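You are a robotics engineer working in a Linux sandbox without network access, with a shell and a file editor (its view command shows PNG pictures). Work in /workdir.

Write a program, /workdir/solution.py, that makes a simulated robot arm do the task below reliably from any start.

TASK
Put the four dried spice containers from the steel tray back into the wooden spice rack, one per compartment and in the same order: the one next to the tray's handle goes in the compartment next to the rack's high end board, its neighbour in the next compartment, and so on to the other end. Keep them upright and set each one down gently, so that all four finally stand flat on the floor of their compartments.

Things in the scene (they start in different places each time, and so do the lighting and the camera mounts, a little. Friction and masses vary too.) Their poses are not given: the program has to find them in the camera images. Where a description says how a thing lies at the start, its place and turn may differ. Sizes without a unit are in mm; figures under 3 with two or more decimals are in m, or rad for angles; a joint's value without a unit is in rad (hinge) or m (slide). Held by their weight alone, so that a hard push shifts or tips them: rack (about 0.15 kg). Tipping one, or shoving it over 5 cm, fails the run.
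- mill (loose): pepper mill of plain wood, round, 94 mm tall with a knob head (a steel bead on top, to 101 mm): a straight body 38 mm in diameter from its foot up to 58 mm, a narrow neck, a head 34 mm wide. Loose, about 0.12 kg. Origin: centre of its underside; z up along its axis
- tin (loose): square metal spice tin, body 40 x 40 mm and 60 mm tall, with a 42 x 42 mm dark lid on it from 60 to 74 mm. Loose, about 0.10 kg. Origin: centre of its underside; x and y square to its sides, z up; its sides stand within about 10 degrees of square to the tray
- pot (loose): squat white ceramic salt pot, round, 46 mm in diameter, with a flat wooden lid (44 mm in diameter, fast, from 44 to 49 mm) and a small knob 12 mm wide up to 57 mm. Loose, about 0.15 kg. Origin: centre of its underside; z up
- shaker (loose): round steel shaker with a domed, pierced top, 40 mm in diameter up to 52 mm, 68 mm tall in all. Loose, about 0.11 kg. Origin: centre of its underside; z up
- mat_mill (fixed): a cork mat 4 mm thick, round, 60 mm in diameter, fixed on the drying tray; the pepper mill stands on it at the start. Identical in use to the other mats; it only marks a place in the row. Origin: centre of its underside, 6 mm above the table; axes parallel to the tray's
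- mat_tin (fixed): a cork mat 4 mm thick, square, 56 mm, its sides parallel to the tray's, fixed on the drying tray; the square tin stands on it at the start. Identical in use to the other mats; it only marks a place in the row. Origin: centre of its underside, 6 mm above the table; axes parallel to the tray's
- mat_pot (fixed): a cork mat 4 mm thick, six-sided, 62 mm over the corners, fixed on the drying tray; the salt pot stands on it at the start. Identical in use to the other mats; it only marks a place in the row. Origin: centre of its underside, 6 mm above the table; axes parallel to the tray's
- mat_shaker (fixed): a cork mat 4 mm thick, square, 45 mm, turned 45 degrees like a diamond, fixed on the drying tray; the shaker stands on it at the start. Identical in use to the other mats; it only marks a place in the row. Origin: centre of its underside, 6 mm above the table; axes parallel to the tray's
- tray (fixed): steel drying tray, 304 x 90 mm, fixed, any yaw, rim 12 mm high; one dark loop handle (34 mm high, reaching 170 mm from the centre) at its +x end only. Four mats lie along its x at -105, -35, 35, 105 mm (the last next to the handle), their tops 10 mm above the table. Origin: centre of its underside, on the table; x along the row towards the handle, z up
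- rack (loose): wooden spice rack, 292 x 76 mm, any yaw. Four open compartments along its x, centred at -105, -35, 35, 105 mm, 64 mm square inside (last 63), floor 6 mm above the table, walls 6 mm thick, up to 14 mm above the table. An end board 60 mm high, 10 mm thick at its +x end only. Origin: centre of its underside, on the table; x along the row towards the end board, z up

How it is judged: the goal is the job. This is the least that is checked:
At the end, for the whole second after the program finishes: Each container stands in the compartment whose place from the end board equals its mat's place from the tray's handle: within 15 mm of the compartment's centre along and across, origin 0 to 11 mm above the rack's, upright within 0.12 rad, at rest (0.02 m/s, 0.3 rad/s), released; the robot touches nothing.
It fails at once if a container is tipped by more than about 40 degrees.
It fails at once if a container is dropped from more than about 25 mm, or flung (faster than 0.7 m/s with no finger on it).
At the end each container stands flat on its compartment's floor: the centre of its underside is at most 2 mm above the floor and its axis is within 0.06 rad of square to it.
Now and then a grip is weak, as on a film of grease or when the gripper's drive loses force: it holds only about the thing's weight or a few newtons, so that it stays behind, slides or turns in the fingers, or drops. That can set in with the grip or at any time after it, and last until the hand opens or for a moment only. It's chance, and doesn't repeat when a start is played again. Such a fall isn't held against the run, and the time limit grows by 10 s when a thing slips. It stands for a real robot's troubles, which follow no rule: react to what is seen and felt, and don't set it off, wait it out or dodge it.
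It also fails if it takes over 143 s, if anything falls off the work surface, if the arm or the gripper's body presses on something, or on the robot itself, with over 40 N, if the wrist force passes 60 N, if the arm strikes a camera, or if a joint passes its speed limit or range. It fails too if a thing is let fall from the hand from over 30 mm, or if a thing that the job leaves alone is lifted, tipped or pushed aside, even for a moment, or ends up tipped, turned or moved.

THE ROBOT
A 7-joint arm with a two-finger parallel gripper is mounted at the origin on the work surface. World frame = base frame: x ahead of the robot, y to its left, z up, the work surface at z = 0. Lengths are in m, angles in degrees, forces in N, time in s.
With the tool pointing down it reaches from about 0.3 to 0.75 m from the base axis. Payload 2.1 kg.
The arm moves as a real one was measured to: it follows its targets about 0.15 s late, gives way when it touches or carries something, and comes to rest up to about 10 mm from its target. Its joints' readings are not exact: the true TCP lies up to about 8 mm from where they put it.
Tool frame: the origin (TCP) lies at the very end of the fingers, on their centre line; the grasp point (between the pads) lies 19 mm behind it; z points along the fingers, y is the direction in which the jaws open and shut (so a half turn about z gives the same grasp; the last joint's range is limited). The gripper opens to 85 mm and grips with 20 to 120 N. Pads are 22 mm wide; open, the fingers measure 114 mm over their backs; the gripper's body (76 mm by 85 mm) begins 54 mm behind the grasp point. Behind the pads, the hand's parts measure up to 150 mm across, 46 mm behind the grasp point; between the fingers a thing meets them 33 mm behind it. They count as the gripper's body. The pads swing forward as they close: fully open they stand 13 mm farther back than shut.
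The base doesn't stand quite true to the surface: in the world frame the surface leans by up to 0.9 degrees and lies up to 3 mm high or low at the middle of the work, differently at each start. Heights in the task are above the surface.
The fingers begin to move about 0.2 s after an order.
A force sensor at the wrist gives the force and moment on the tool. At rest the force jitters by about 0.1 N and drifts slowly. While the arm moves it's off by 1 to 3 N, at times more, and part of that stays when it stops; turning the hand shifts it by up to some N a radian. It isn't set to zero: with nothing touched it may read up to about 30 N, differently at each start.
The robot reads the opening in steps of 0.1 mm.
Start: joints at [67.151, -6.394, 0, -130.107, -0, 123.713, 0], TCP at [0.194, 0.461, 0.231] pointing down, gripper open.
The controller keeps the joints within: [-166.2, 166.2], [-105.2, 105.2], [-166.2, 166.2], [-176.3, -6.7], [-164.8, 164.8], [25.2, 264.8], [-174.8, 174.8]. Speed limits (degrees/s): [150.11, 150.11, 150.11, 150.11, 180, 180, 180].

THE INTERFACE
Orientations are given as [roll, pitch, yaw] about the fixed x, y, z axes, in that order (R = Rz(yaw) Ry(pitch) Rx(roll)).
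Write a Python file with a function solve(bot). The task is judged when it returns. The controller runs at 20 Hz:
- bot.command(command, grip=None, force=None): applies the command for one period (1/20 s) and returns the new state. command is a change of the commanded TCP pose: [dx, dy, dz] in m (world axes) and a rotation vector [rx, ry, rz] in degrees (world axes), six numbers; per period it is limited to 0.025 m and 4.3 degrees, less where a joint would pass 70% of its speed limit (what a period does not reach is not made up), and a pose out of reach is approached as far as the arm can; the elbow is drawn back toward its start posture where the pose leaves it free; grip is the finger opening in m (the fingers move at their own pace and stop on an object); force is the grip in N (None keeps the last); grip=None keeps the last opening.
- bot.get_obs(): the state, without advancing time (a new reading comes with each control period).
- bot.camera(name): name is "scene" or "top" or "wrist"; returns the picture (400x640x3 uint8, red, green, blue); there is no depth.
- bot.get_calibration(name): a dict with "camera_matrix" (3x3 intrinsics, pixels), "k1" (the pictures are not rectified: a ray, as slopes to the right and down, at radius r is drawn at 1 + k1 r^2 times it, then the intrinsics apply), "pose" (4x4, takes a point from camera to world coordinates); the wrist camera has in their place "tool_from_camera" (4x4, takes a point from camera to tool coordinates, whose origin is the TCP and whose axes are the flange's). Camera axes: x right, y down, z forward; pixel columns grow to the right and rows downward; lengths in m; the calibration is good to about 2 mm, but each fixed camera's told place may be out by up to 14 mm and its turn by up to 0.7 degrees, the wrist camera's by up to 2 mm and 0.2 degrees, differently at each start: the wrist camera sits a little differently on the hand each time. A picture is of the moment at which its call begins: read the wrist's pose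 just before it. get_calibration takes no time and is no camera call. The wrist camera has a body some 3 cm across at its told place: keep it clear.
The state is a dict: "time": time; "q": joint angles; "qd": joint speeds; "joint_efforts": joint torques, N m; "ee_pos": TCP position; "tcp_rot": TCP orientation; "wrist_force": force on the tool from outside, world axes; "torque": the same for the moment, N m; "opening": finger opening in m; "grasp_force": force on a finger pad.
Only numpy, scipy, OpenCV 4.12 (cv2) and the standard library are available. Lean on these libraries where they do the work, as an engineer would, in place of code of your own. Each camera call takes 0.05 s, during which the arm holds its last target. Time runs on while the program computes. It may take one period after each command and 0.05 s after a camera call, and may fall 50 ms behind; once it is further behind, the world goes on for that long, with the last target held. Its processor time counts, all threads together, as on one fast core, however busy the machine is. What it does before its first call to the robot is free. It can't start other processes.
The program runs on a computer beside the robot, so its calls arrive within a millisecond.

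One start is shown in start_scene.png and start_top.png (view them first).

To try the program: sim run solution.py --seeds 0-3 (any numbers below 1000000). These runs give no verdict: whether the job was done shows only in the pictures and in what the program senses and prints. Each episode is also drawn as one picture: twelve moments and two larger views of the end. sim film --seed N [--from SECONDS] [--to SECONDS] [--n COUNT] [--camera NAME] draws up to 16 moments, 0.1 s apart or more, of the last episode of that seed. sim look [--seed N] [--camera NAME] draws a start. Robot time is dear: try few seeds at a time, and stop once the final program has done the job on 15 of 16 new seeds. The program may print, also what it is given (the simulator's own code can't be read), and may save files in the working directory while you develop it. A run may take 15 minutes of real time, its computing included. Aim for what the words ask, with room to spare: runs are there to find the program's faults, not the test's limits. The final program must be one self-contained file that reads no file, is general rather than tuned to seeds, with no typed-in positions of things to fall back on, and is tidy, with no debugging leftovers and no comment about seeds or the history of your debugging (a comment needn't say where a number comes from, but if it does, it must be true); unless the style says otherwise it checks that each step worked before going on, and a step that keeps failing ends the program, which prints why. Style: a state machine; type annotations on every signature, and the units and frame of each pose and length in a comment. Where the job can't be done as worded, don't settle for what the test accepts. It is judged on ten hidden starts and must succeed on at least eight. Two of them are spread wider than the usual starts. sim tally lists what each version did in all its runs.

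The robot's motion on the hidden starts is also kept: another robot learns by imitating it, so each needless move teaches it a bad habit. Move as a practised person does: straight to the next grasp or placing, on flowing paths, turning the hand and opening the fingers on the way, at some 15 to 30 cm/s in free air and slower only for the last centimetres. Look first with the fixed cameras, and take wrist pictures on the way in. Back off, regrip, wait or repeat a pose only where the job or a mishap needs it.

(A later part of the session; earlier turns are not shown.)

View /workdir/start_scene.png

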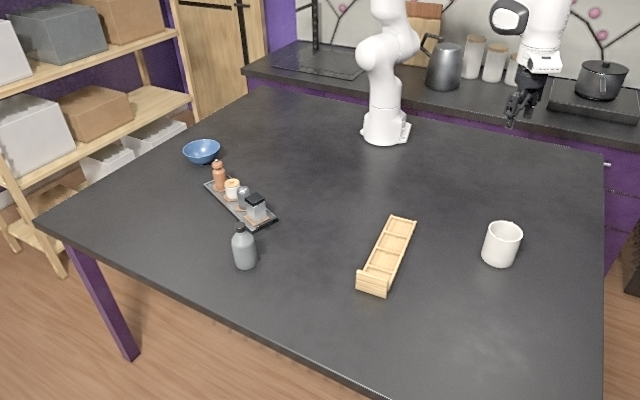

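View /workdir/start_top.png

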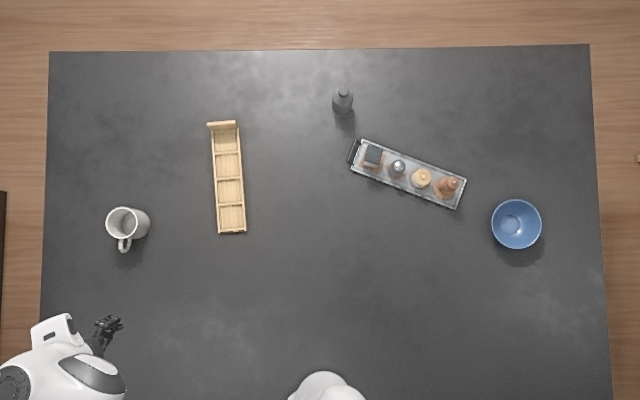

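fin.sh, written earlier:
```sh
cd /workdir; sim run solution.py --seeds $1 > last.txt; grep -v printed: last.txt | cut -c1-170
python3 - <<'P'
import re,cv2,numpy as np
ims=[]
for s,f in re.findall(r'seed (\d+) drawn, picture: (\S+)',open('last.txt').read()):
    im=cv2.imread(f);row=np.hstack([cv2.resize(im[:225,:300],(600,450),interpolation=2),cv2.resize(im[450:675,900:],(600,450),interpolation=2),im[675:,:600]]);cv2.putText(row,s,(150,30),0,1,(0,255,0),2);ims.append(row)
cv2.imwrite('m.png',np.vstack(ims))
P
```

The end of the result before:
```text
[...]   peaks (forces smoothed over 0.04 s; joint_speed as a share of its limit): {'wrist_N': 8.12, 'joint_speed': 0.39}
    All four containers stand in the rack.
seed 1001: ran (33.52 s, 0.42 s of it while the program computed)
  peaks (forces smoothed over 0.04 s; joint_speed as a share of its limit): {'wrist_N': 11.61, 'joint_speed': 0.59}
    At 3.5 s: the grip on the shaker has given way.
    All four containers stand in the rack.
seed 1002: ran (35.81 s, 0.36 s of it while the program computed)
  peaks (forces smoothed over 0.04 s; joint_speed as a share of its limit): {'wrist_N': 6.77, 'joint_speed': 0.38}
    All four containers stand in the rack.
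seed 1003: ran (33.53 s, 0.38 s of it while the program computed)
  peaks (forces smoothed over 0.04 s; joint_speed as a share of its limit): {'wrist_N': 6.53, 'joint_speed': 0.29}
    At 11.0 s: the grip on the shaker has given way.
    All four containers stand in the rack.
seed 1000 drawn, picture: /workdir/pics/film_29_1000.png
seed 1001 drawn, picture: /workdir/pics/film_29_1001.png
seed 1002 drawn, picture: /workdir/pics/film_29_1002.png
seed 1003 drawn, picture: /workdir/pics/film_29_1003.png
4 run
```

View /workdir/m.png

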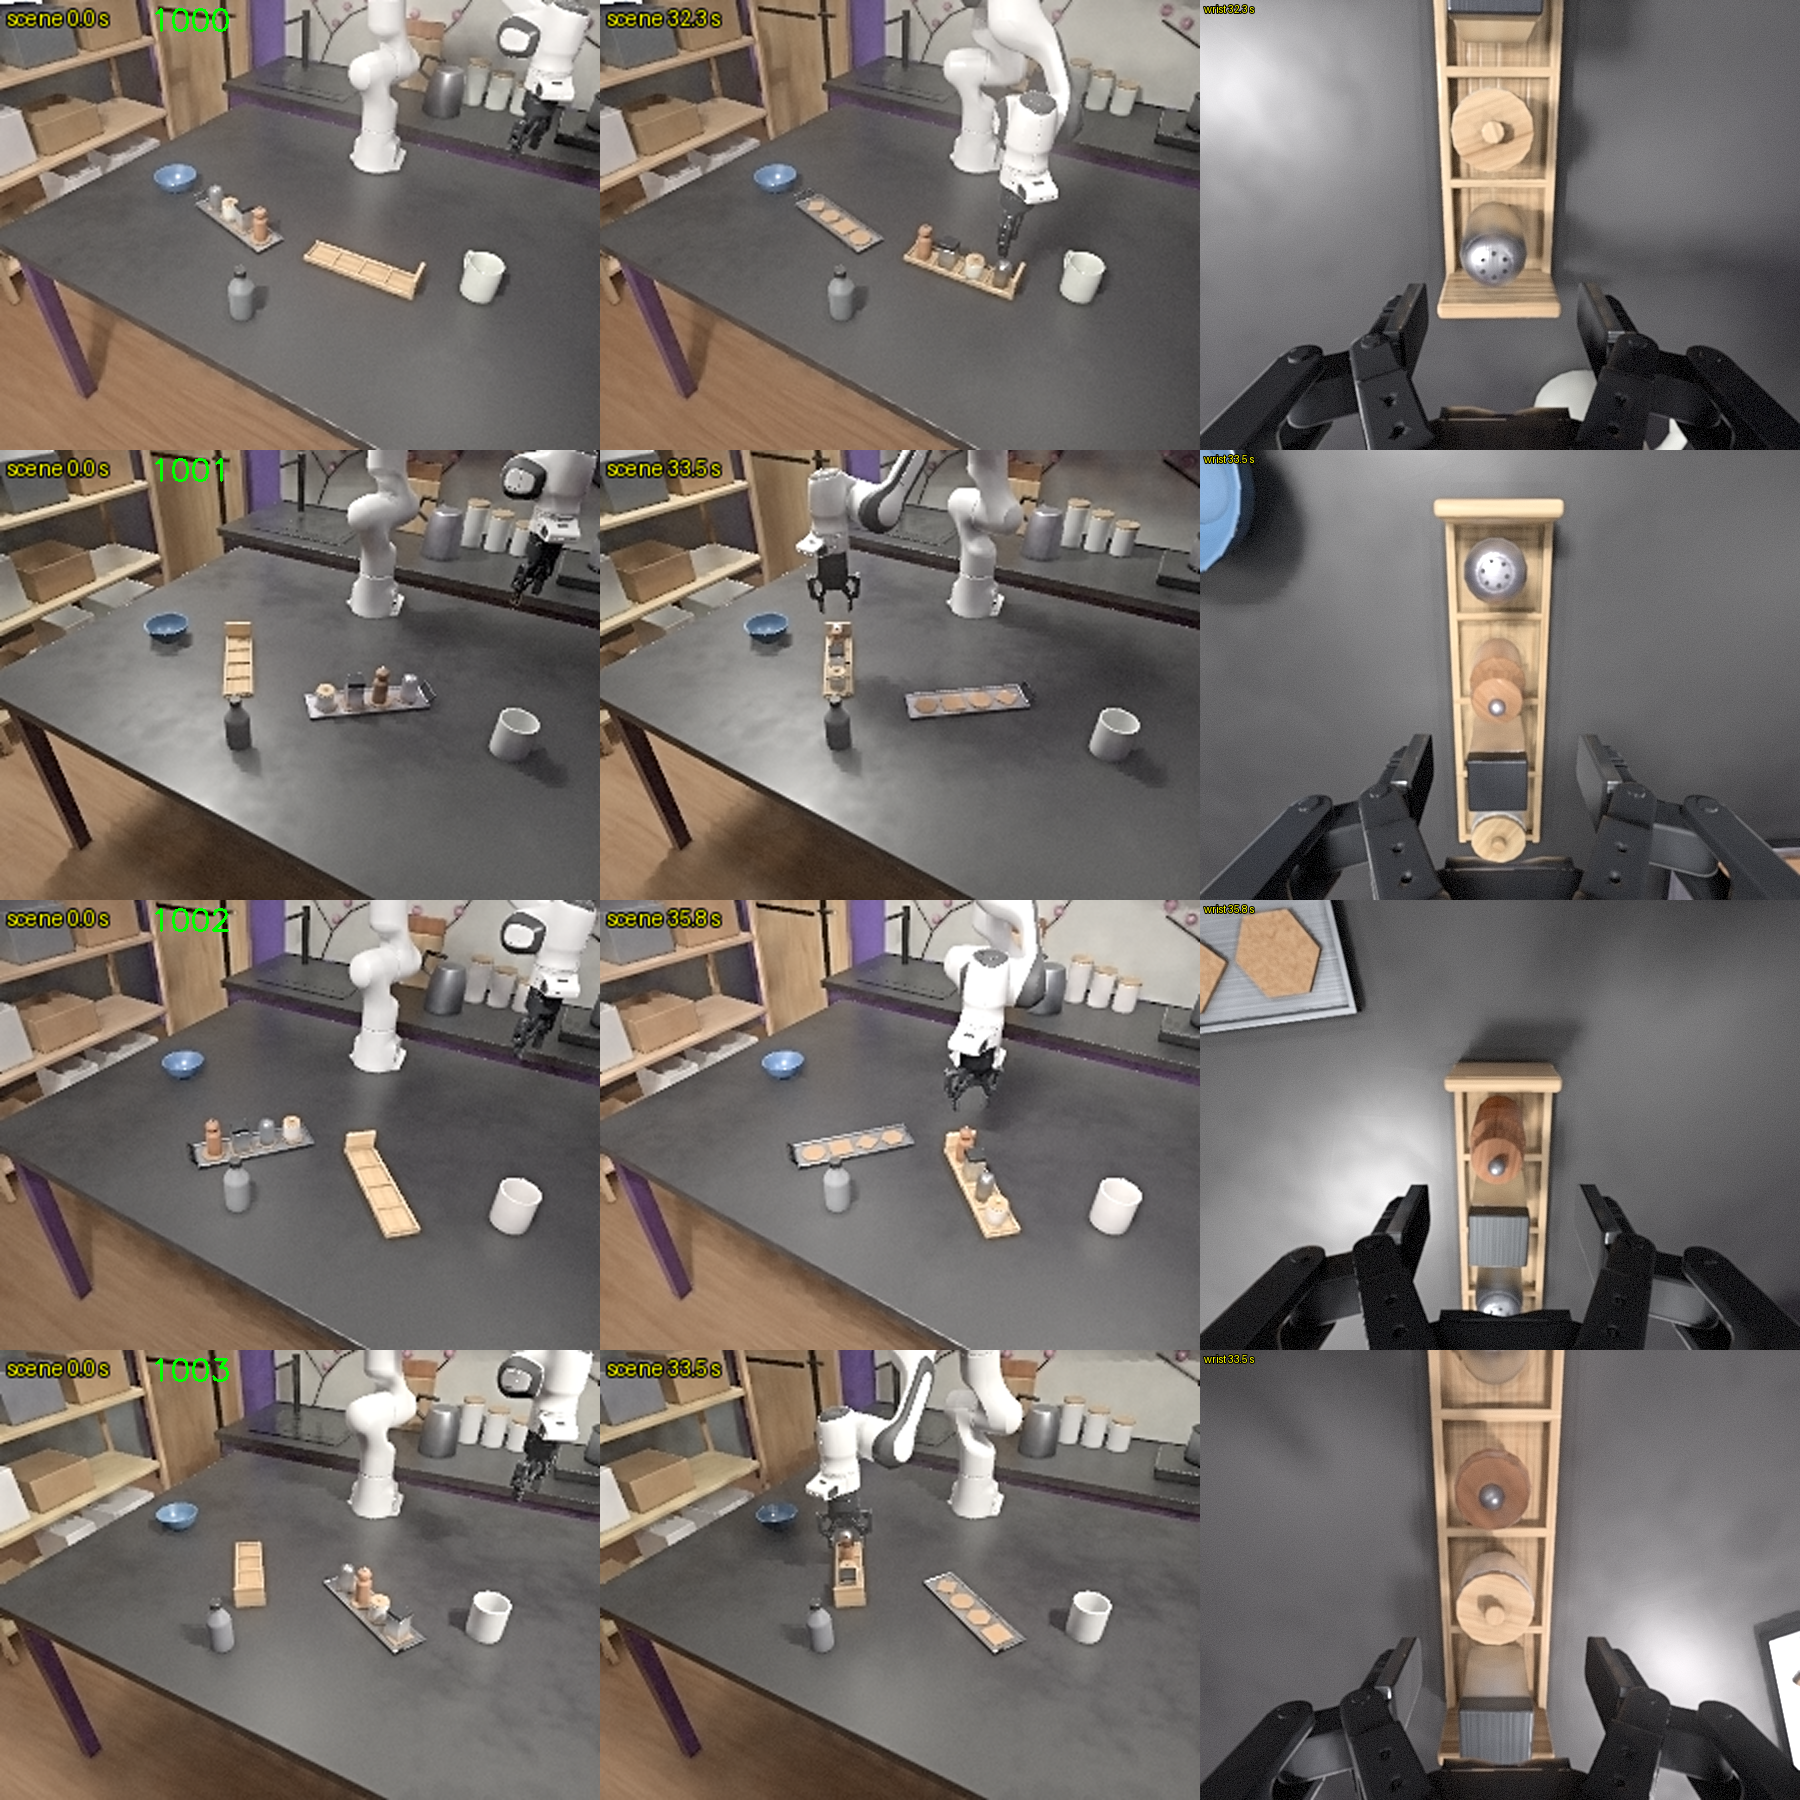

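```bash
cd /workdir && sh fin.sh 1004-1007
```

View /workdir/m.png

```text
seed 1004: ran (33.13 s, 0.38 s of it while the program computed)
  peaks (forces smoothed over 0.04 s; joint_speed as a share of its limit): {'wrist_N': 6.86, 'joint_speed': 0.57}
    At 27.0 s: the grip on the tin has given way.
    All four containers stand in the rack.
seed 1005: ran (38.24 s, 0.49 s of it while the program computed)
  peaks (forces smoothed over 0.04 s; joint_speed as a share of its limit): {'wrist_N': 5.89, 'joint_speed': 0.31}
    All four containers stand in the rack.
seed 1006: ran (31.91 s, 0.26 s of it while the program computed)
  peaks (forces smoothed over 0.04 s; joint_speed as a share of its limit): {'wrist_N': 7.5, 'joint_speed': 0.38}
    All four containers stand in the rack.
seed 1007: ran (31.23 s, 0.43 s of it while the program computed)
  peaks (forces smoothed over 0.04 s; joint_speed as a share of its limit): {'wrist_N': 6.3, 'joint_speed': 0.37}
    All four containers stand in the rack.
seed 1004 drawn, picture: /workdir/pics/film_33_1004.png
seed 1005 drawn, picture: /workdir/pics/film_33_1005.png
seed 1006 drawn, picture: /workdir/pics/film_33_1006.png
seed 1007 drawn, picture: /workdir/pics/film_33_1007.png
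4 run
```

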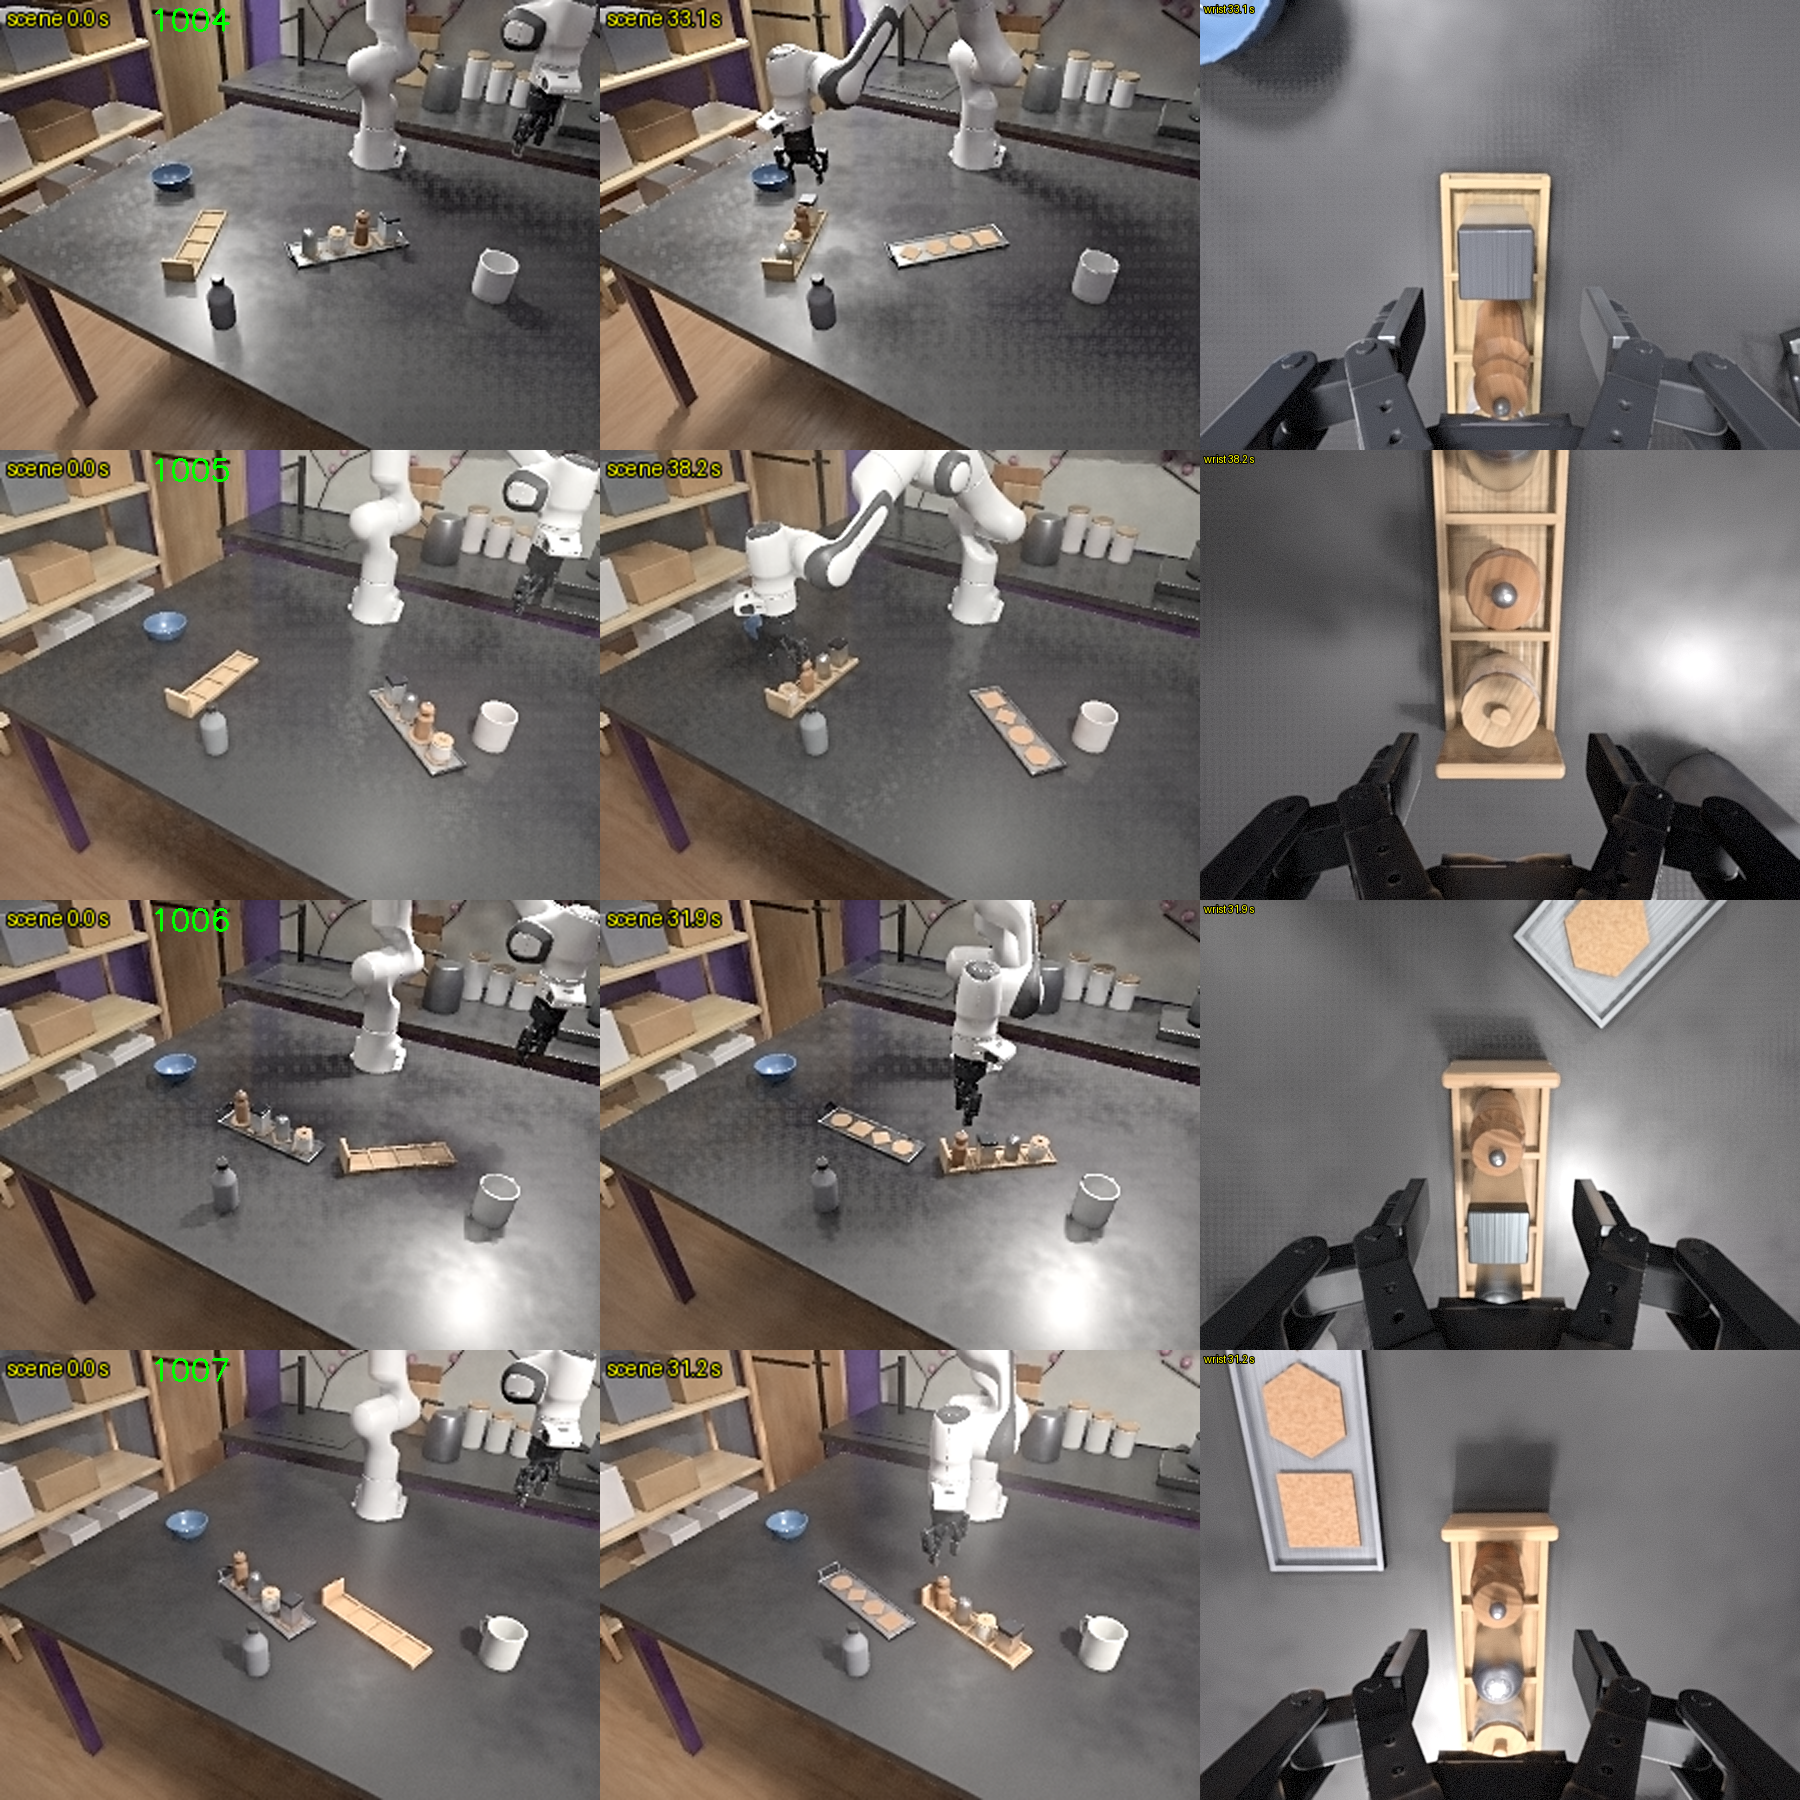

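```bash
cd /workdir && sh fin.sh 1008-1011
```

View /workdir/m.png

```text
seed 1008: ran (33.12 s, 0.37 s of it while the program computed)
  peaks (forces smoothed over 0.04 s; joint_speed as a share of its limit): {'wrist_N': 9.37, 'joint_speed': 0.3}
    All four containers stand in the rack.
seed 1009: ran (35.93 s, 0.62 s of it while the program computed)
  peaks (forces smoothed over 0.04 s; joint_speed as a share of its limit): {'wrist_N': 8.85, 'joint_speed': 0.48}
    All four containers stand in the rack.
seed 1010: ran (33.48 s, 0.43 s of it while the program computed)
  peaks (forces smoothed over 0.04 s; joint_speed as a share of its limit): {'wrist_N': 7.99, 'joint_speed': 0.46}
    All four containers stand in the rack.
seed 1011: ran (33.09 s, 0.29 s of it while the program computed)
  peaks (forces smoothed over 0.04 s; joint_speed as a share of its limit): {'wrist_N': 8.43, 'joint_speed': 0.38}
    All four containers stand in the rack.
seed 1008 drawn, picture: /workdir/pics/film_37_1008.png
seed 1009 drawn, picture: /workdir/pics/film_37_1009.png
seed 1010 drawn, picture: /workdir/pics/film_37_1010.png
seed 1011 drawn, picture: /workdir/pics/film_37_1011.png
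4 run
```

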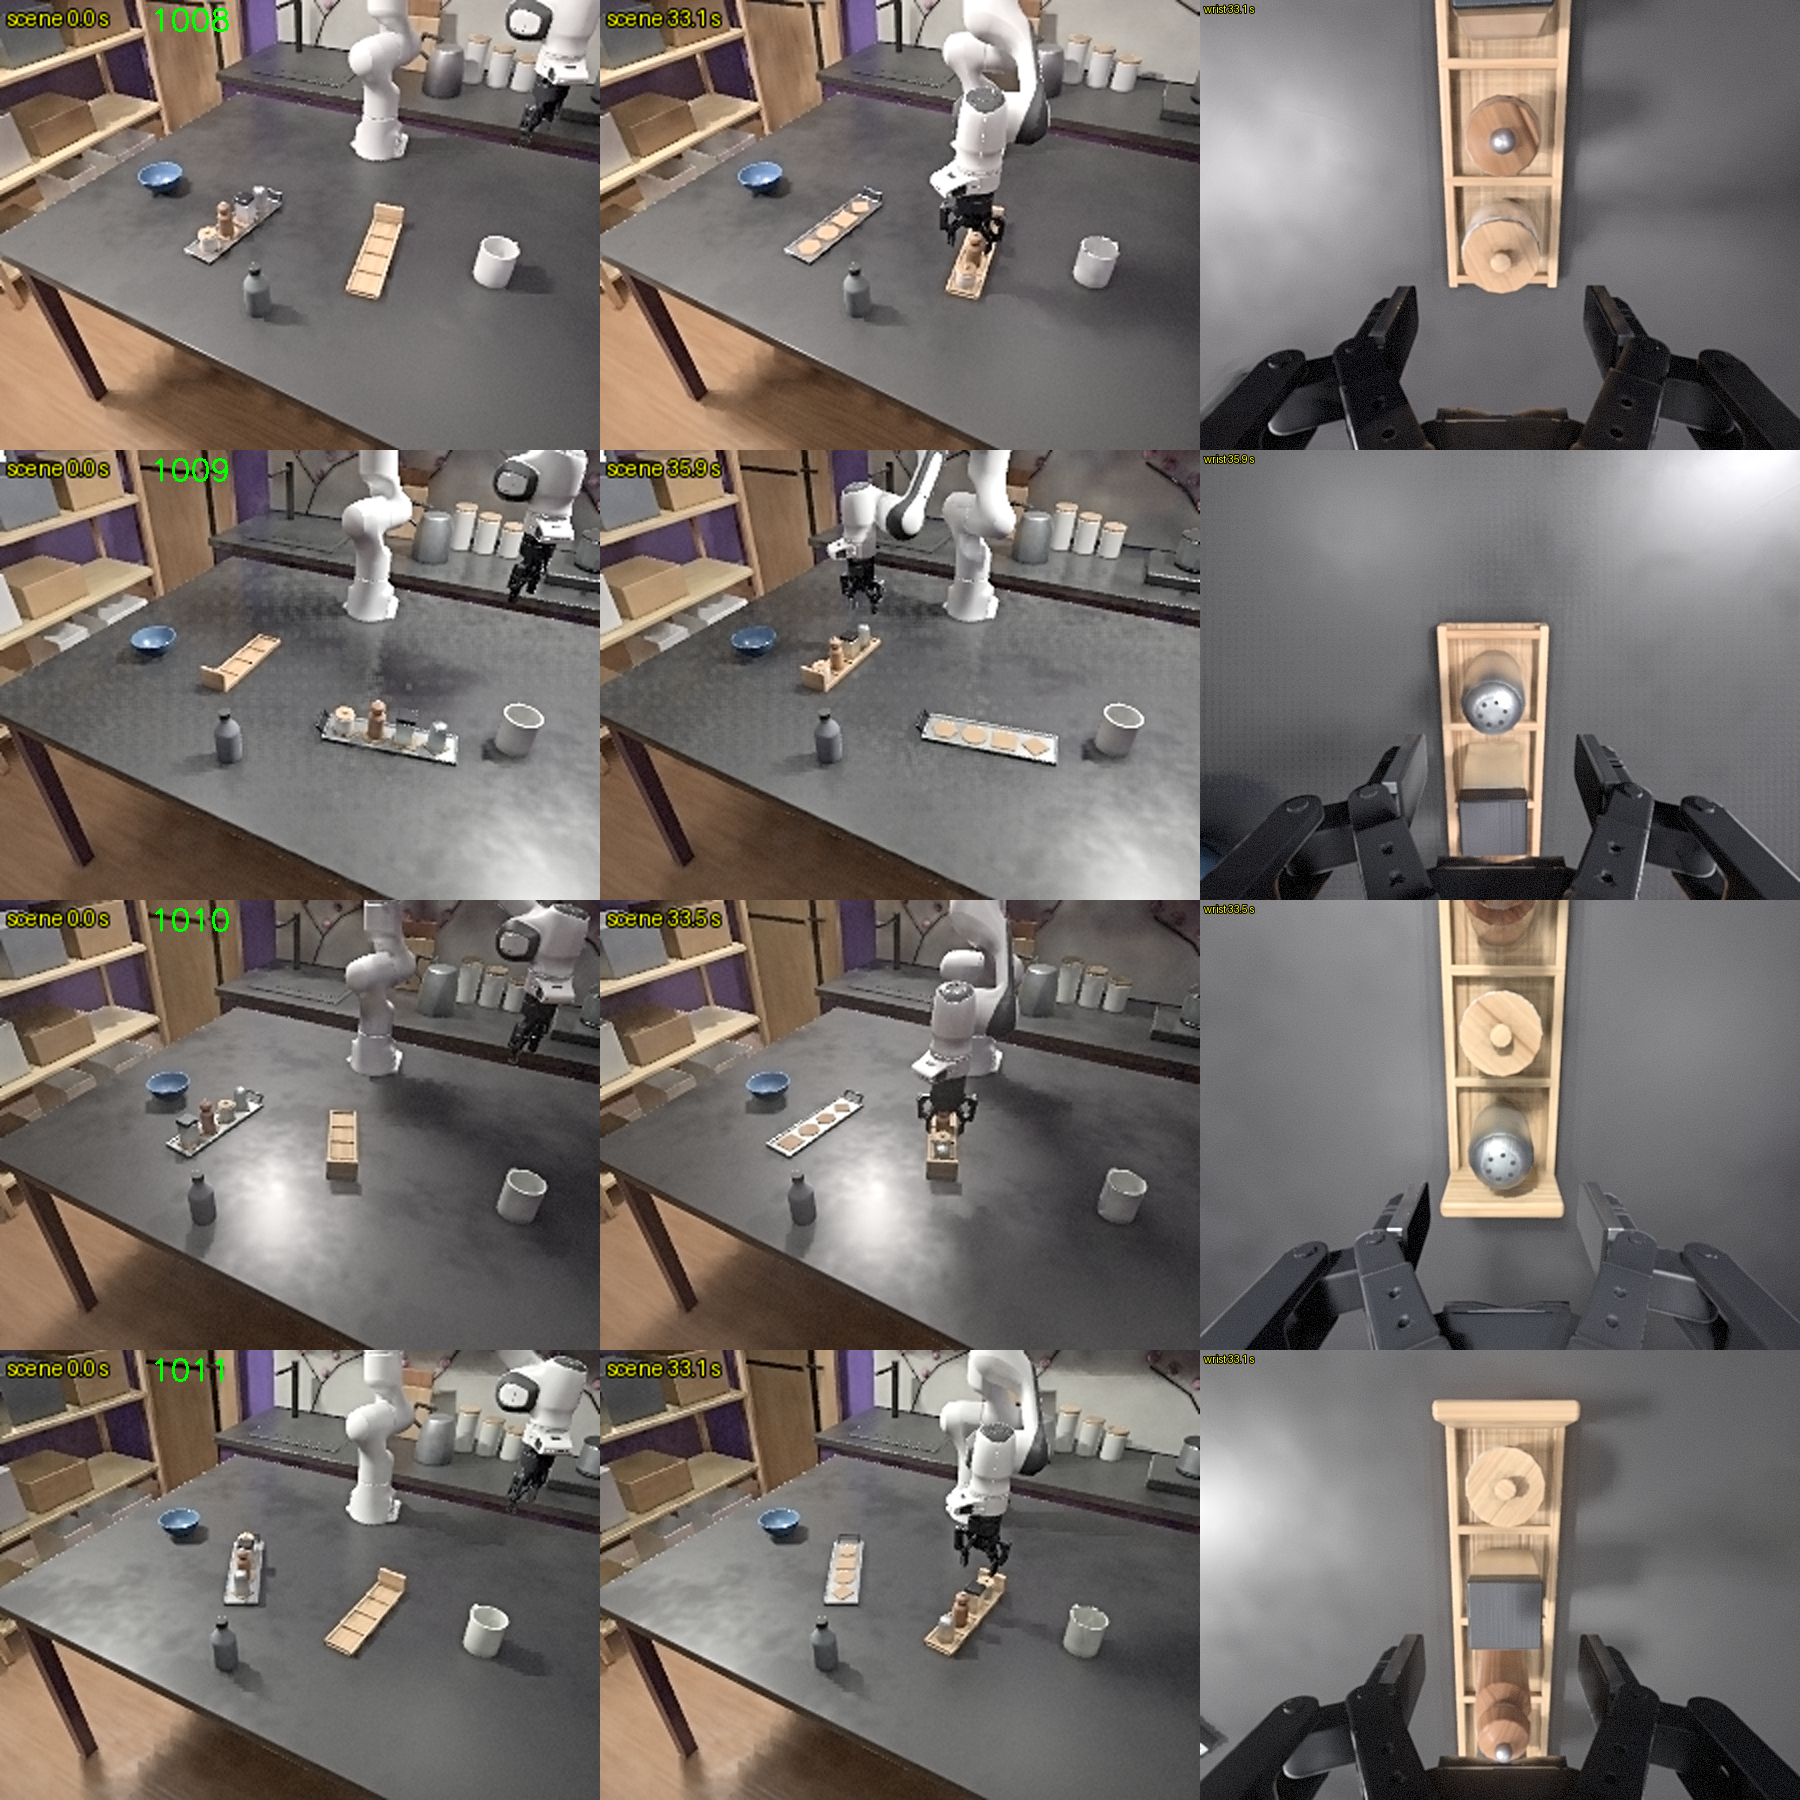

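```bash
cd /workdir && sh fin.sh 1012-1015; sim tally | tail -12; md5sum solution.py; python3 - <<'E'
import cv2,glob,numpy as np
ims=[]
for s in (1000,1002,1003,1004,1005,1012,1013,1014,1015):
    im=cv2.imread(glob.glob(f'pics/film_*_{s}.png')[0])[675:,600:].copy();cv2.putText(im,str(s),(150,30),0,1,(0,255,0),2);ims.append(im)
cv2.imwrite('m1.png',np.vstack([np.hstack(ims[i:i+3]) for i in (0,3,6)]))
E
```

View /workdir/m.png

View /workdir/m1.png

```text
seed 1012: ran (34.2 s, 0.3 s of it while the program computed)
  peaks (forces smoothed over 0.04 s; joint_speed as a share of its limit): {'wrist_N': 10.26, 'joint_speed': 0.59}
    All four containers stand in the rack.
seed 1013: ran (35.16 s, 0.31 s of it while the program computed)
  peaks (forces smoothed over 0.04 s; joint_speed as a share of its limit): {'wrist_N': 10.08, 'joint_speed': 0.34}
    All four containers stand in the rack.
seed 1014: ran (40.73 s, 1.57 s of it while the program computed)
  peaks (forces smoothed over 0.04 s; joint_speed as a share of its limit): {'wrist_N': 10.08, 'joint_speed': 0.39}
    At 4.0 s: looking for the pot.
    At 5.6 s: looking for the pot.
    All four containers stand in the rack.
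seed 1015: ran (32.69 s, 0.29 s of it while the program computed)
  peaks (forces smoothed over 0.04 s; joint_speed as a share of its limit): {'wrist_N': 11.18, 'joint_speed': 0.49}
    All four containers stand in the rack.
seed 1012 drawn, picture: /workdir/pics/film_41_1012.png
seed 1013 drawn, picture: /workdir/pics/film_41_1013.png
seed 1014 drawn, picture: /workdir/pics/film_41_1014.png
seed 1015 drawn, picture: /workdir/pics/film_41_1015.png
4 run
version 4, dev.py: 4 runs, on seeds 1-4; peak wrist force 44 N, highest fall 5 mm, largest shift of a thing to be left alone 0 mm
version 5, dev.py: 1 runs, on seeds 3; peak wrist force 6 N, highest fall 0 mm, largest shift of a thing to be left alone 0 mm
version 6, dev.py: 4 runs, on seeds 1-4; peak wrist force 10 N, highest fall 0 mm, largest shift of a thing to be left alone 0 mm
version 7, devf.py: 1 runs, on seeds 6; peak wrist force 6 N, highest fall 16 mm, largest shift of a thing to be left alone 0 mm
version 8, devf.py: 1 runs, on seeds 6; peak wrist force 12 N, highest fall 30 mm, largest shift of a thing to be left alone 0 mm
version 9, dev.py: 3 runs, on seeds 9,49,77; peak wrist force 8 N, highest fall 18 mm, largest shift of a thing to be left alone 0 mm
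version 10, devf.py: 1 runs, on seeds 26; peak wrist force 7 N, highest fall 69 mm, largest shift of a thing to be left alone 0 mm
version 11, devf.py: 1 runs, on seeds 41; peak wrist force 8 N, highest fall 53 mm, largest shift of a thing to be left alone 0 mm
version 12, devf.py: 1 runs, on seeds 41; peak wrist force 3 N, highest fall 71 mm, largest shift of a thing to be left alone 0 mm
version 13, devf.py: 1 runs, on seeds 41; peak wrist force 7 N, highest fall 71 mm, largest shift of a thing to be left alone 0 mm
version 14, dev.py: 3 runs, on seeds 200-202; peak wrist force 8 N, highest fall 0 mm, largest shift of a thing to be left alone 0 mm
version 15, solution.py as it stands: 16 runs, on seeds 1000-1015; peak wrist force 12 N, highest fall 0 mm, largest shift of a thing to be left alone 0 mm
311d998a5c352cee0775aeb97a202602  solution.py
```

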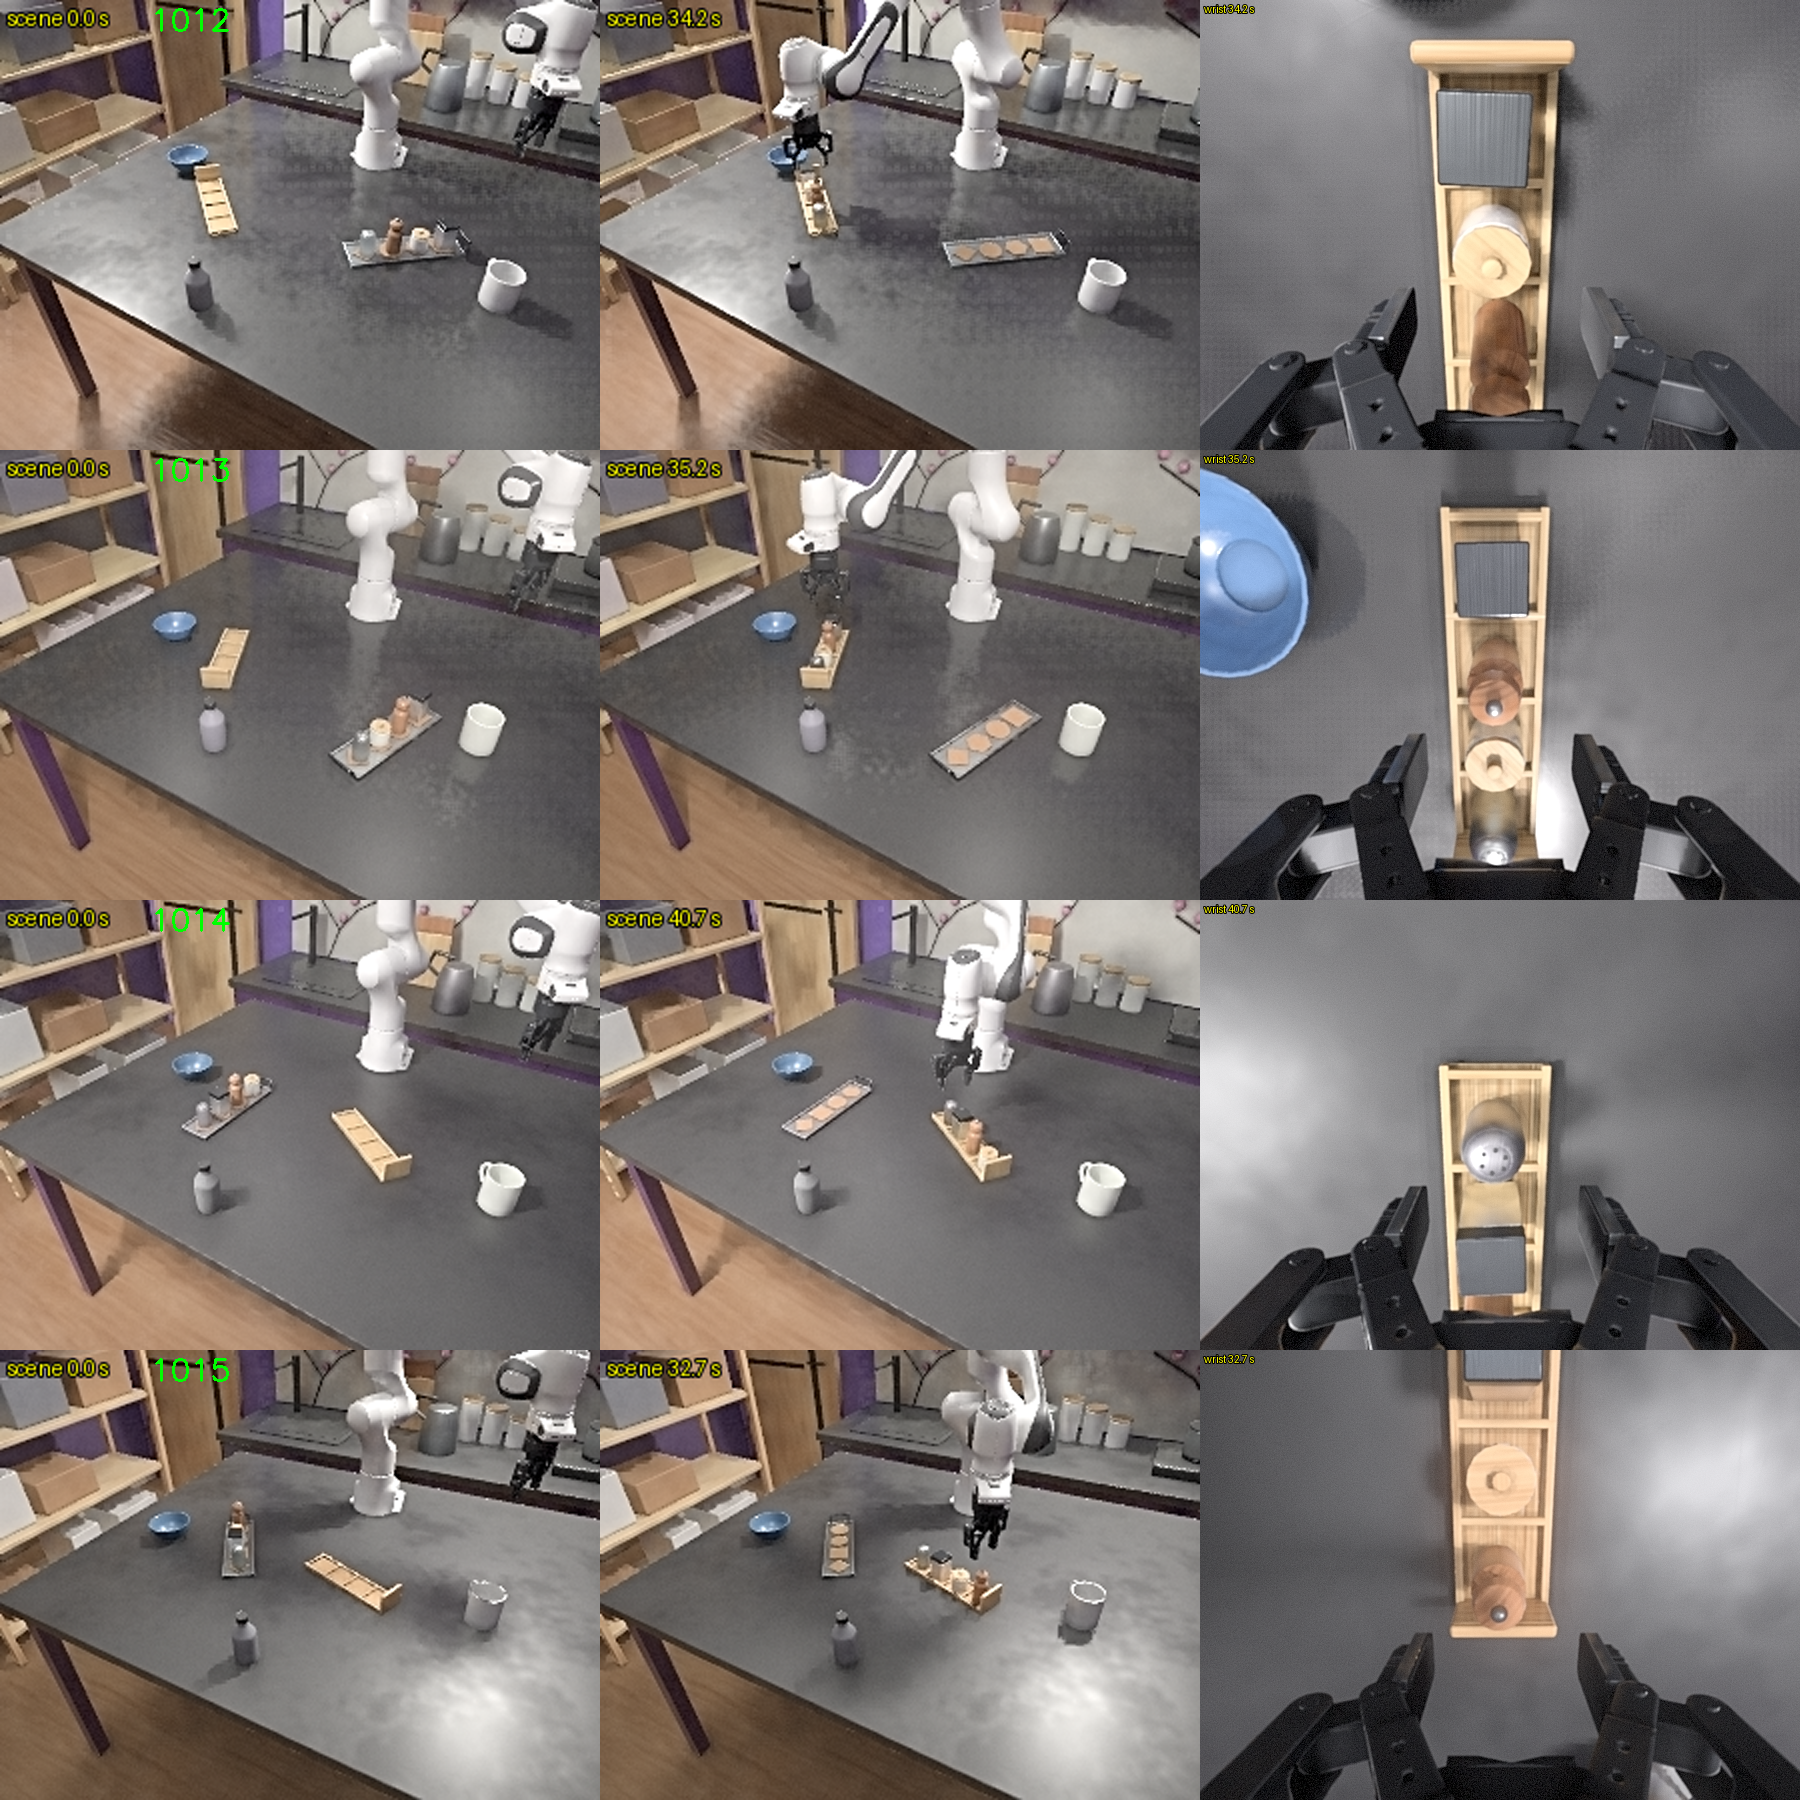

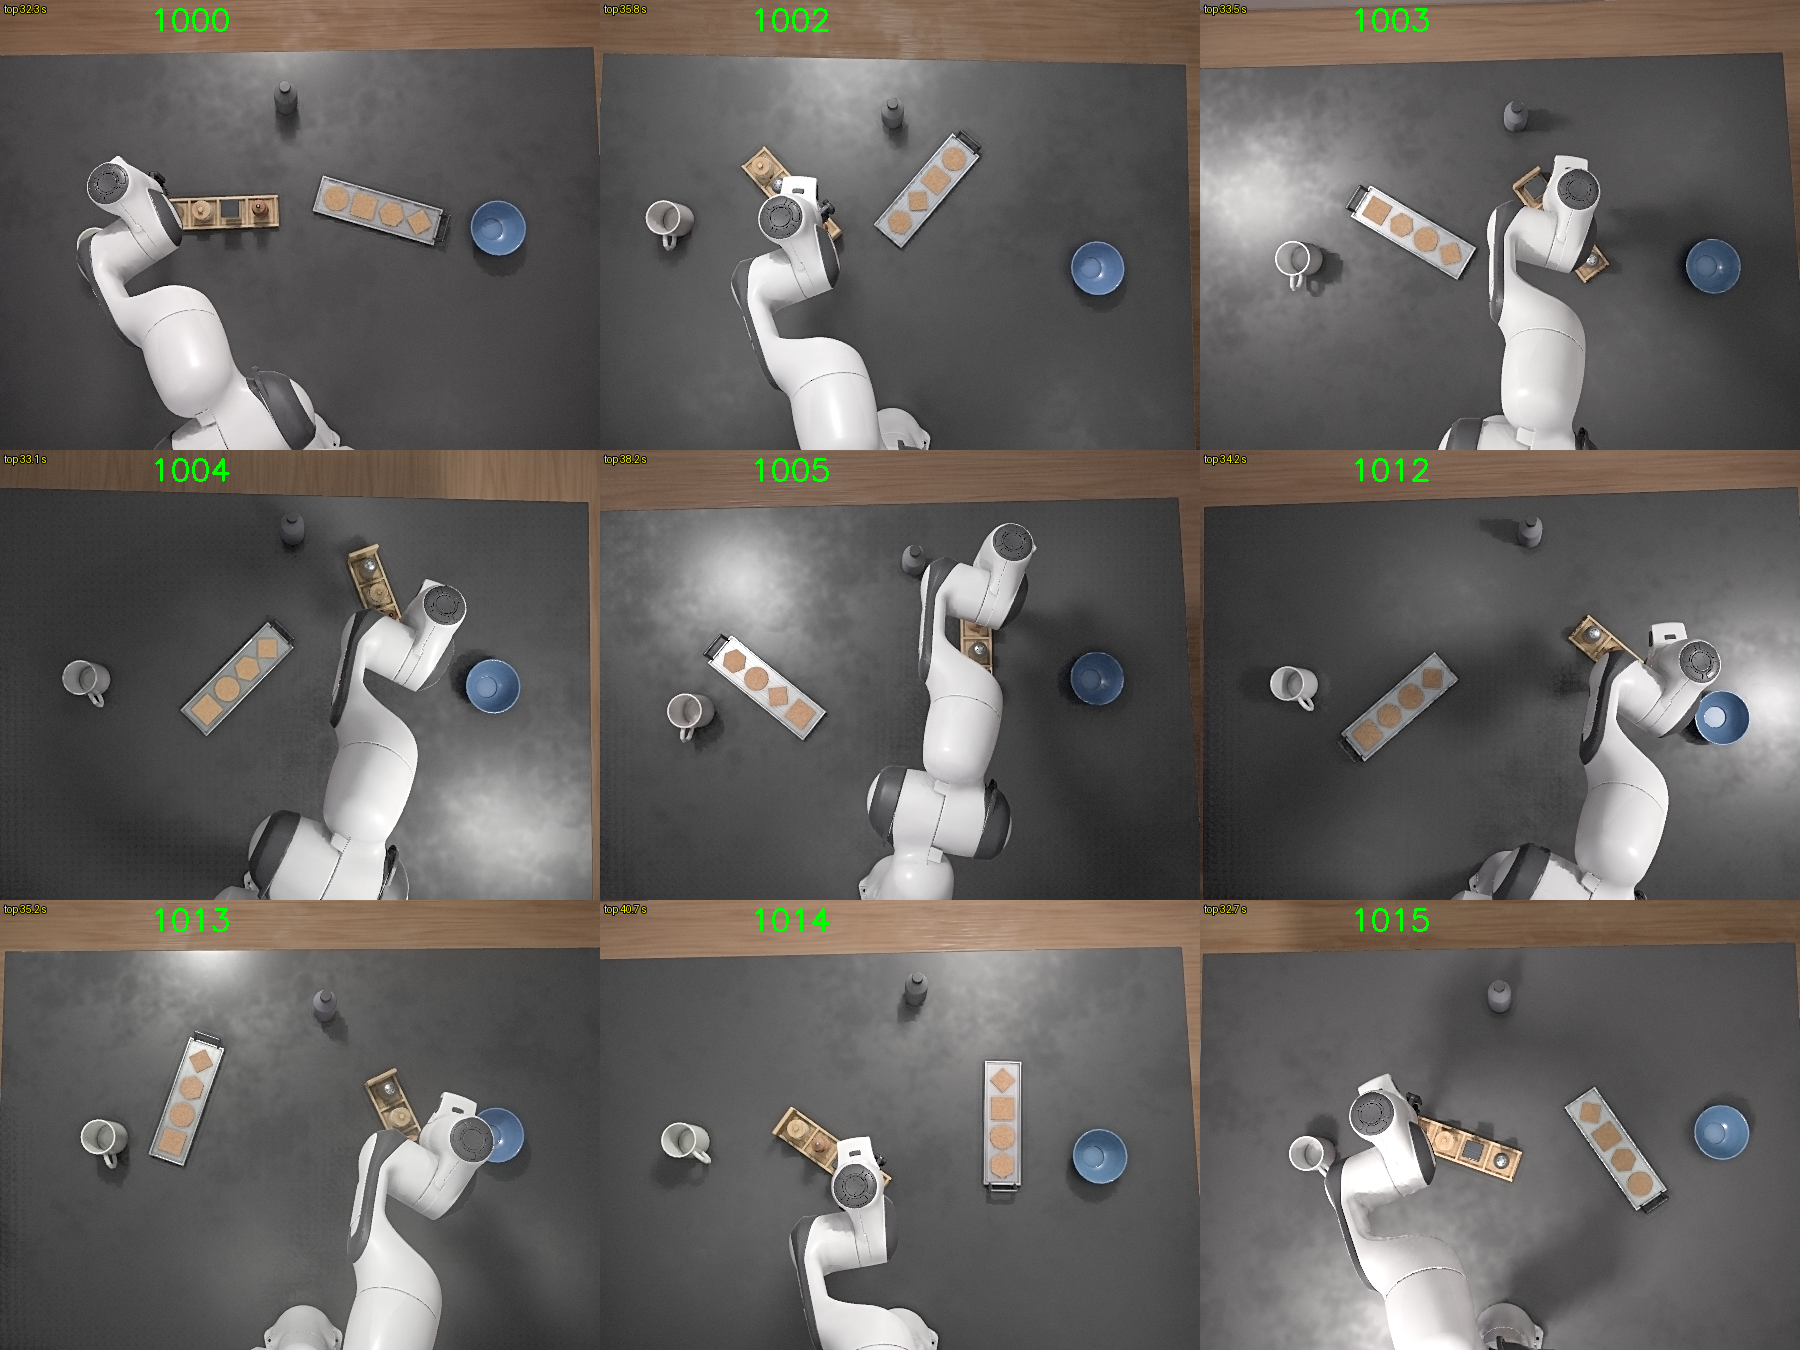

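```bash
cd /workdir && sim film --seed 1014 --from 2.6 --to 6.0 --n 12 --camera wrist; grep -nE "seed|debug|TODO|open\(" solution.py; wc -l solution.py
```

```text
picture: /workdir/pics/part_4_1014.png
1500 solution.py
```

View /workdir/pics/part_4_1014.png

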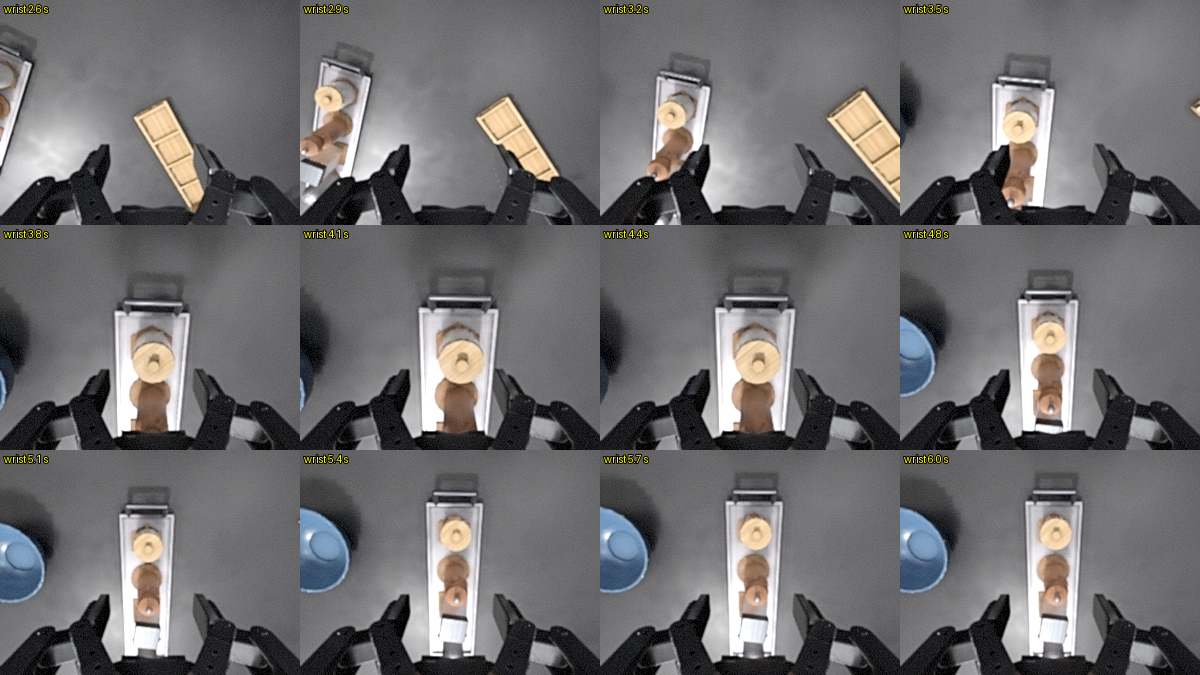

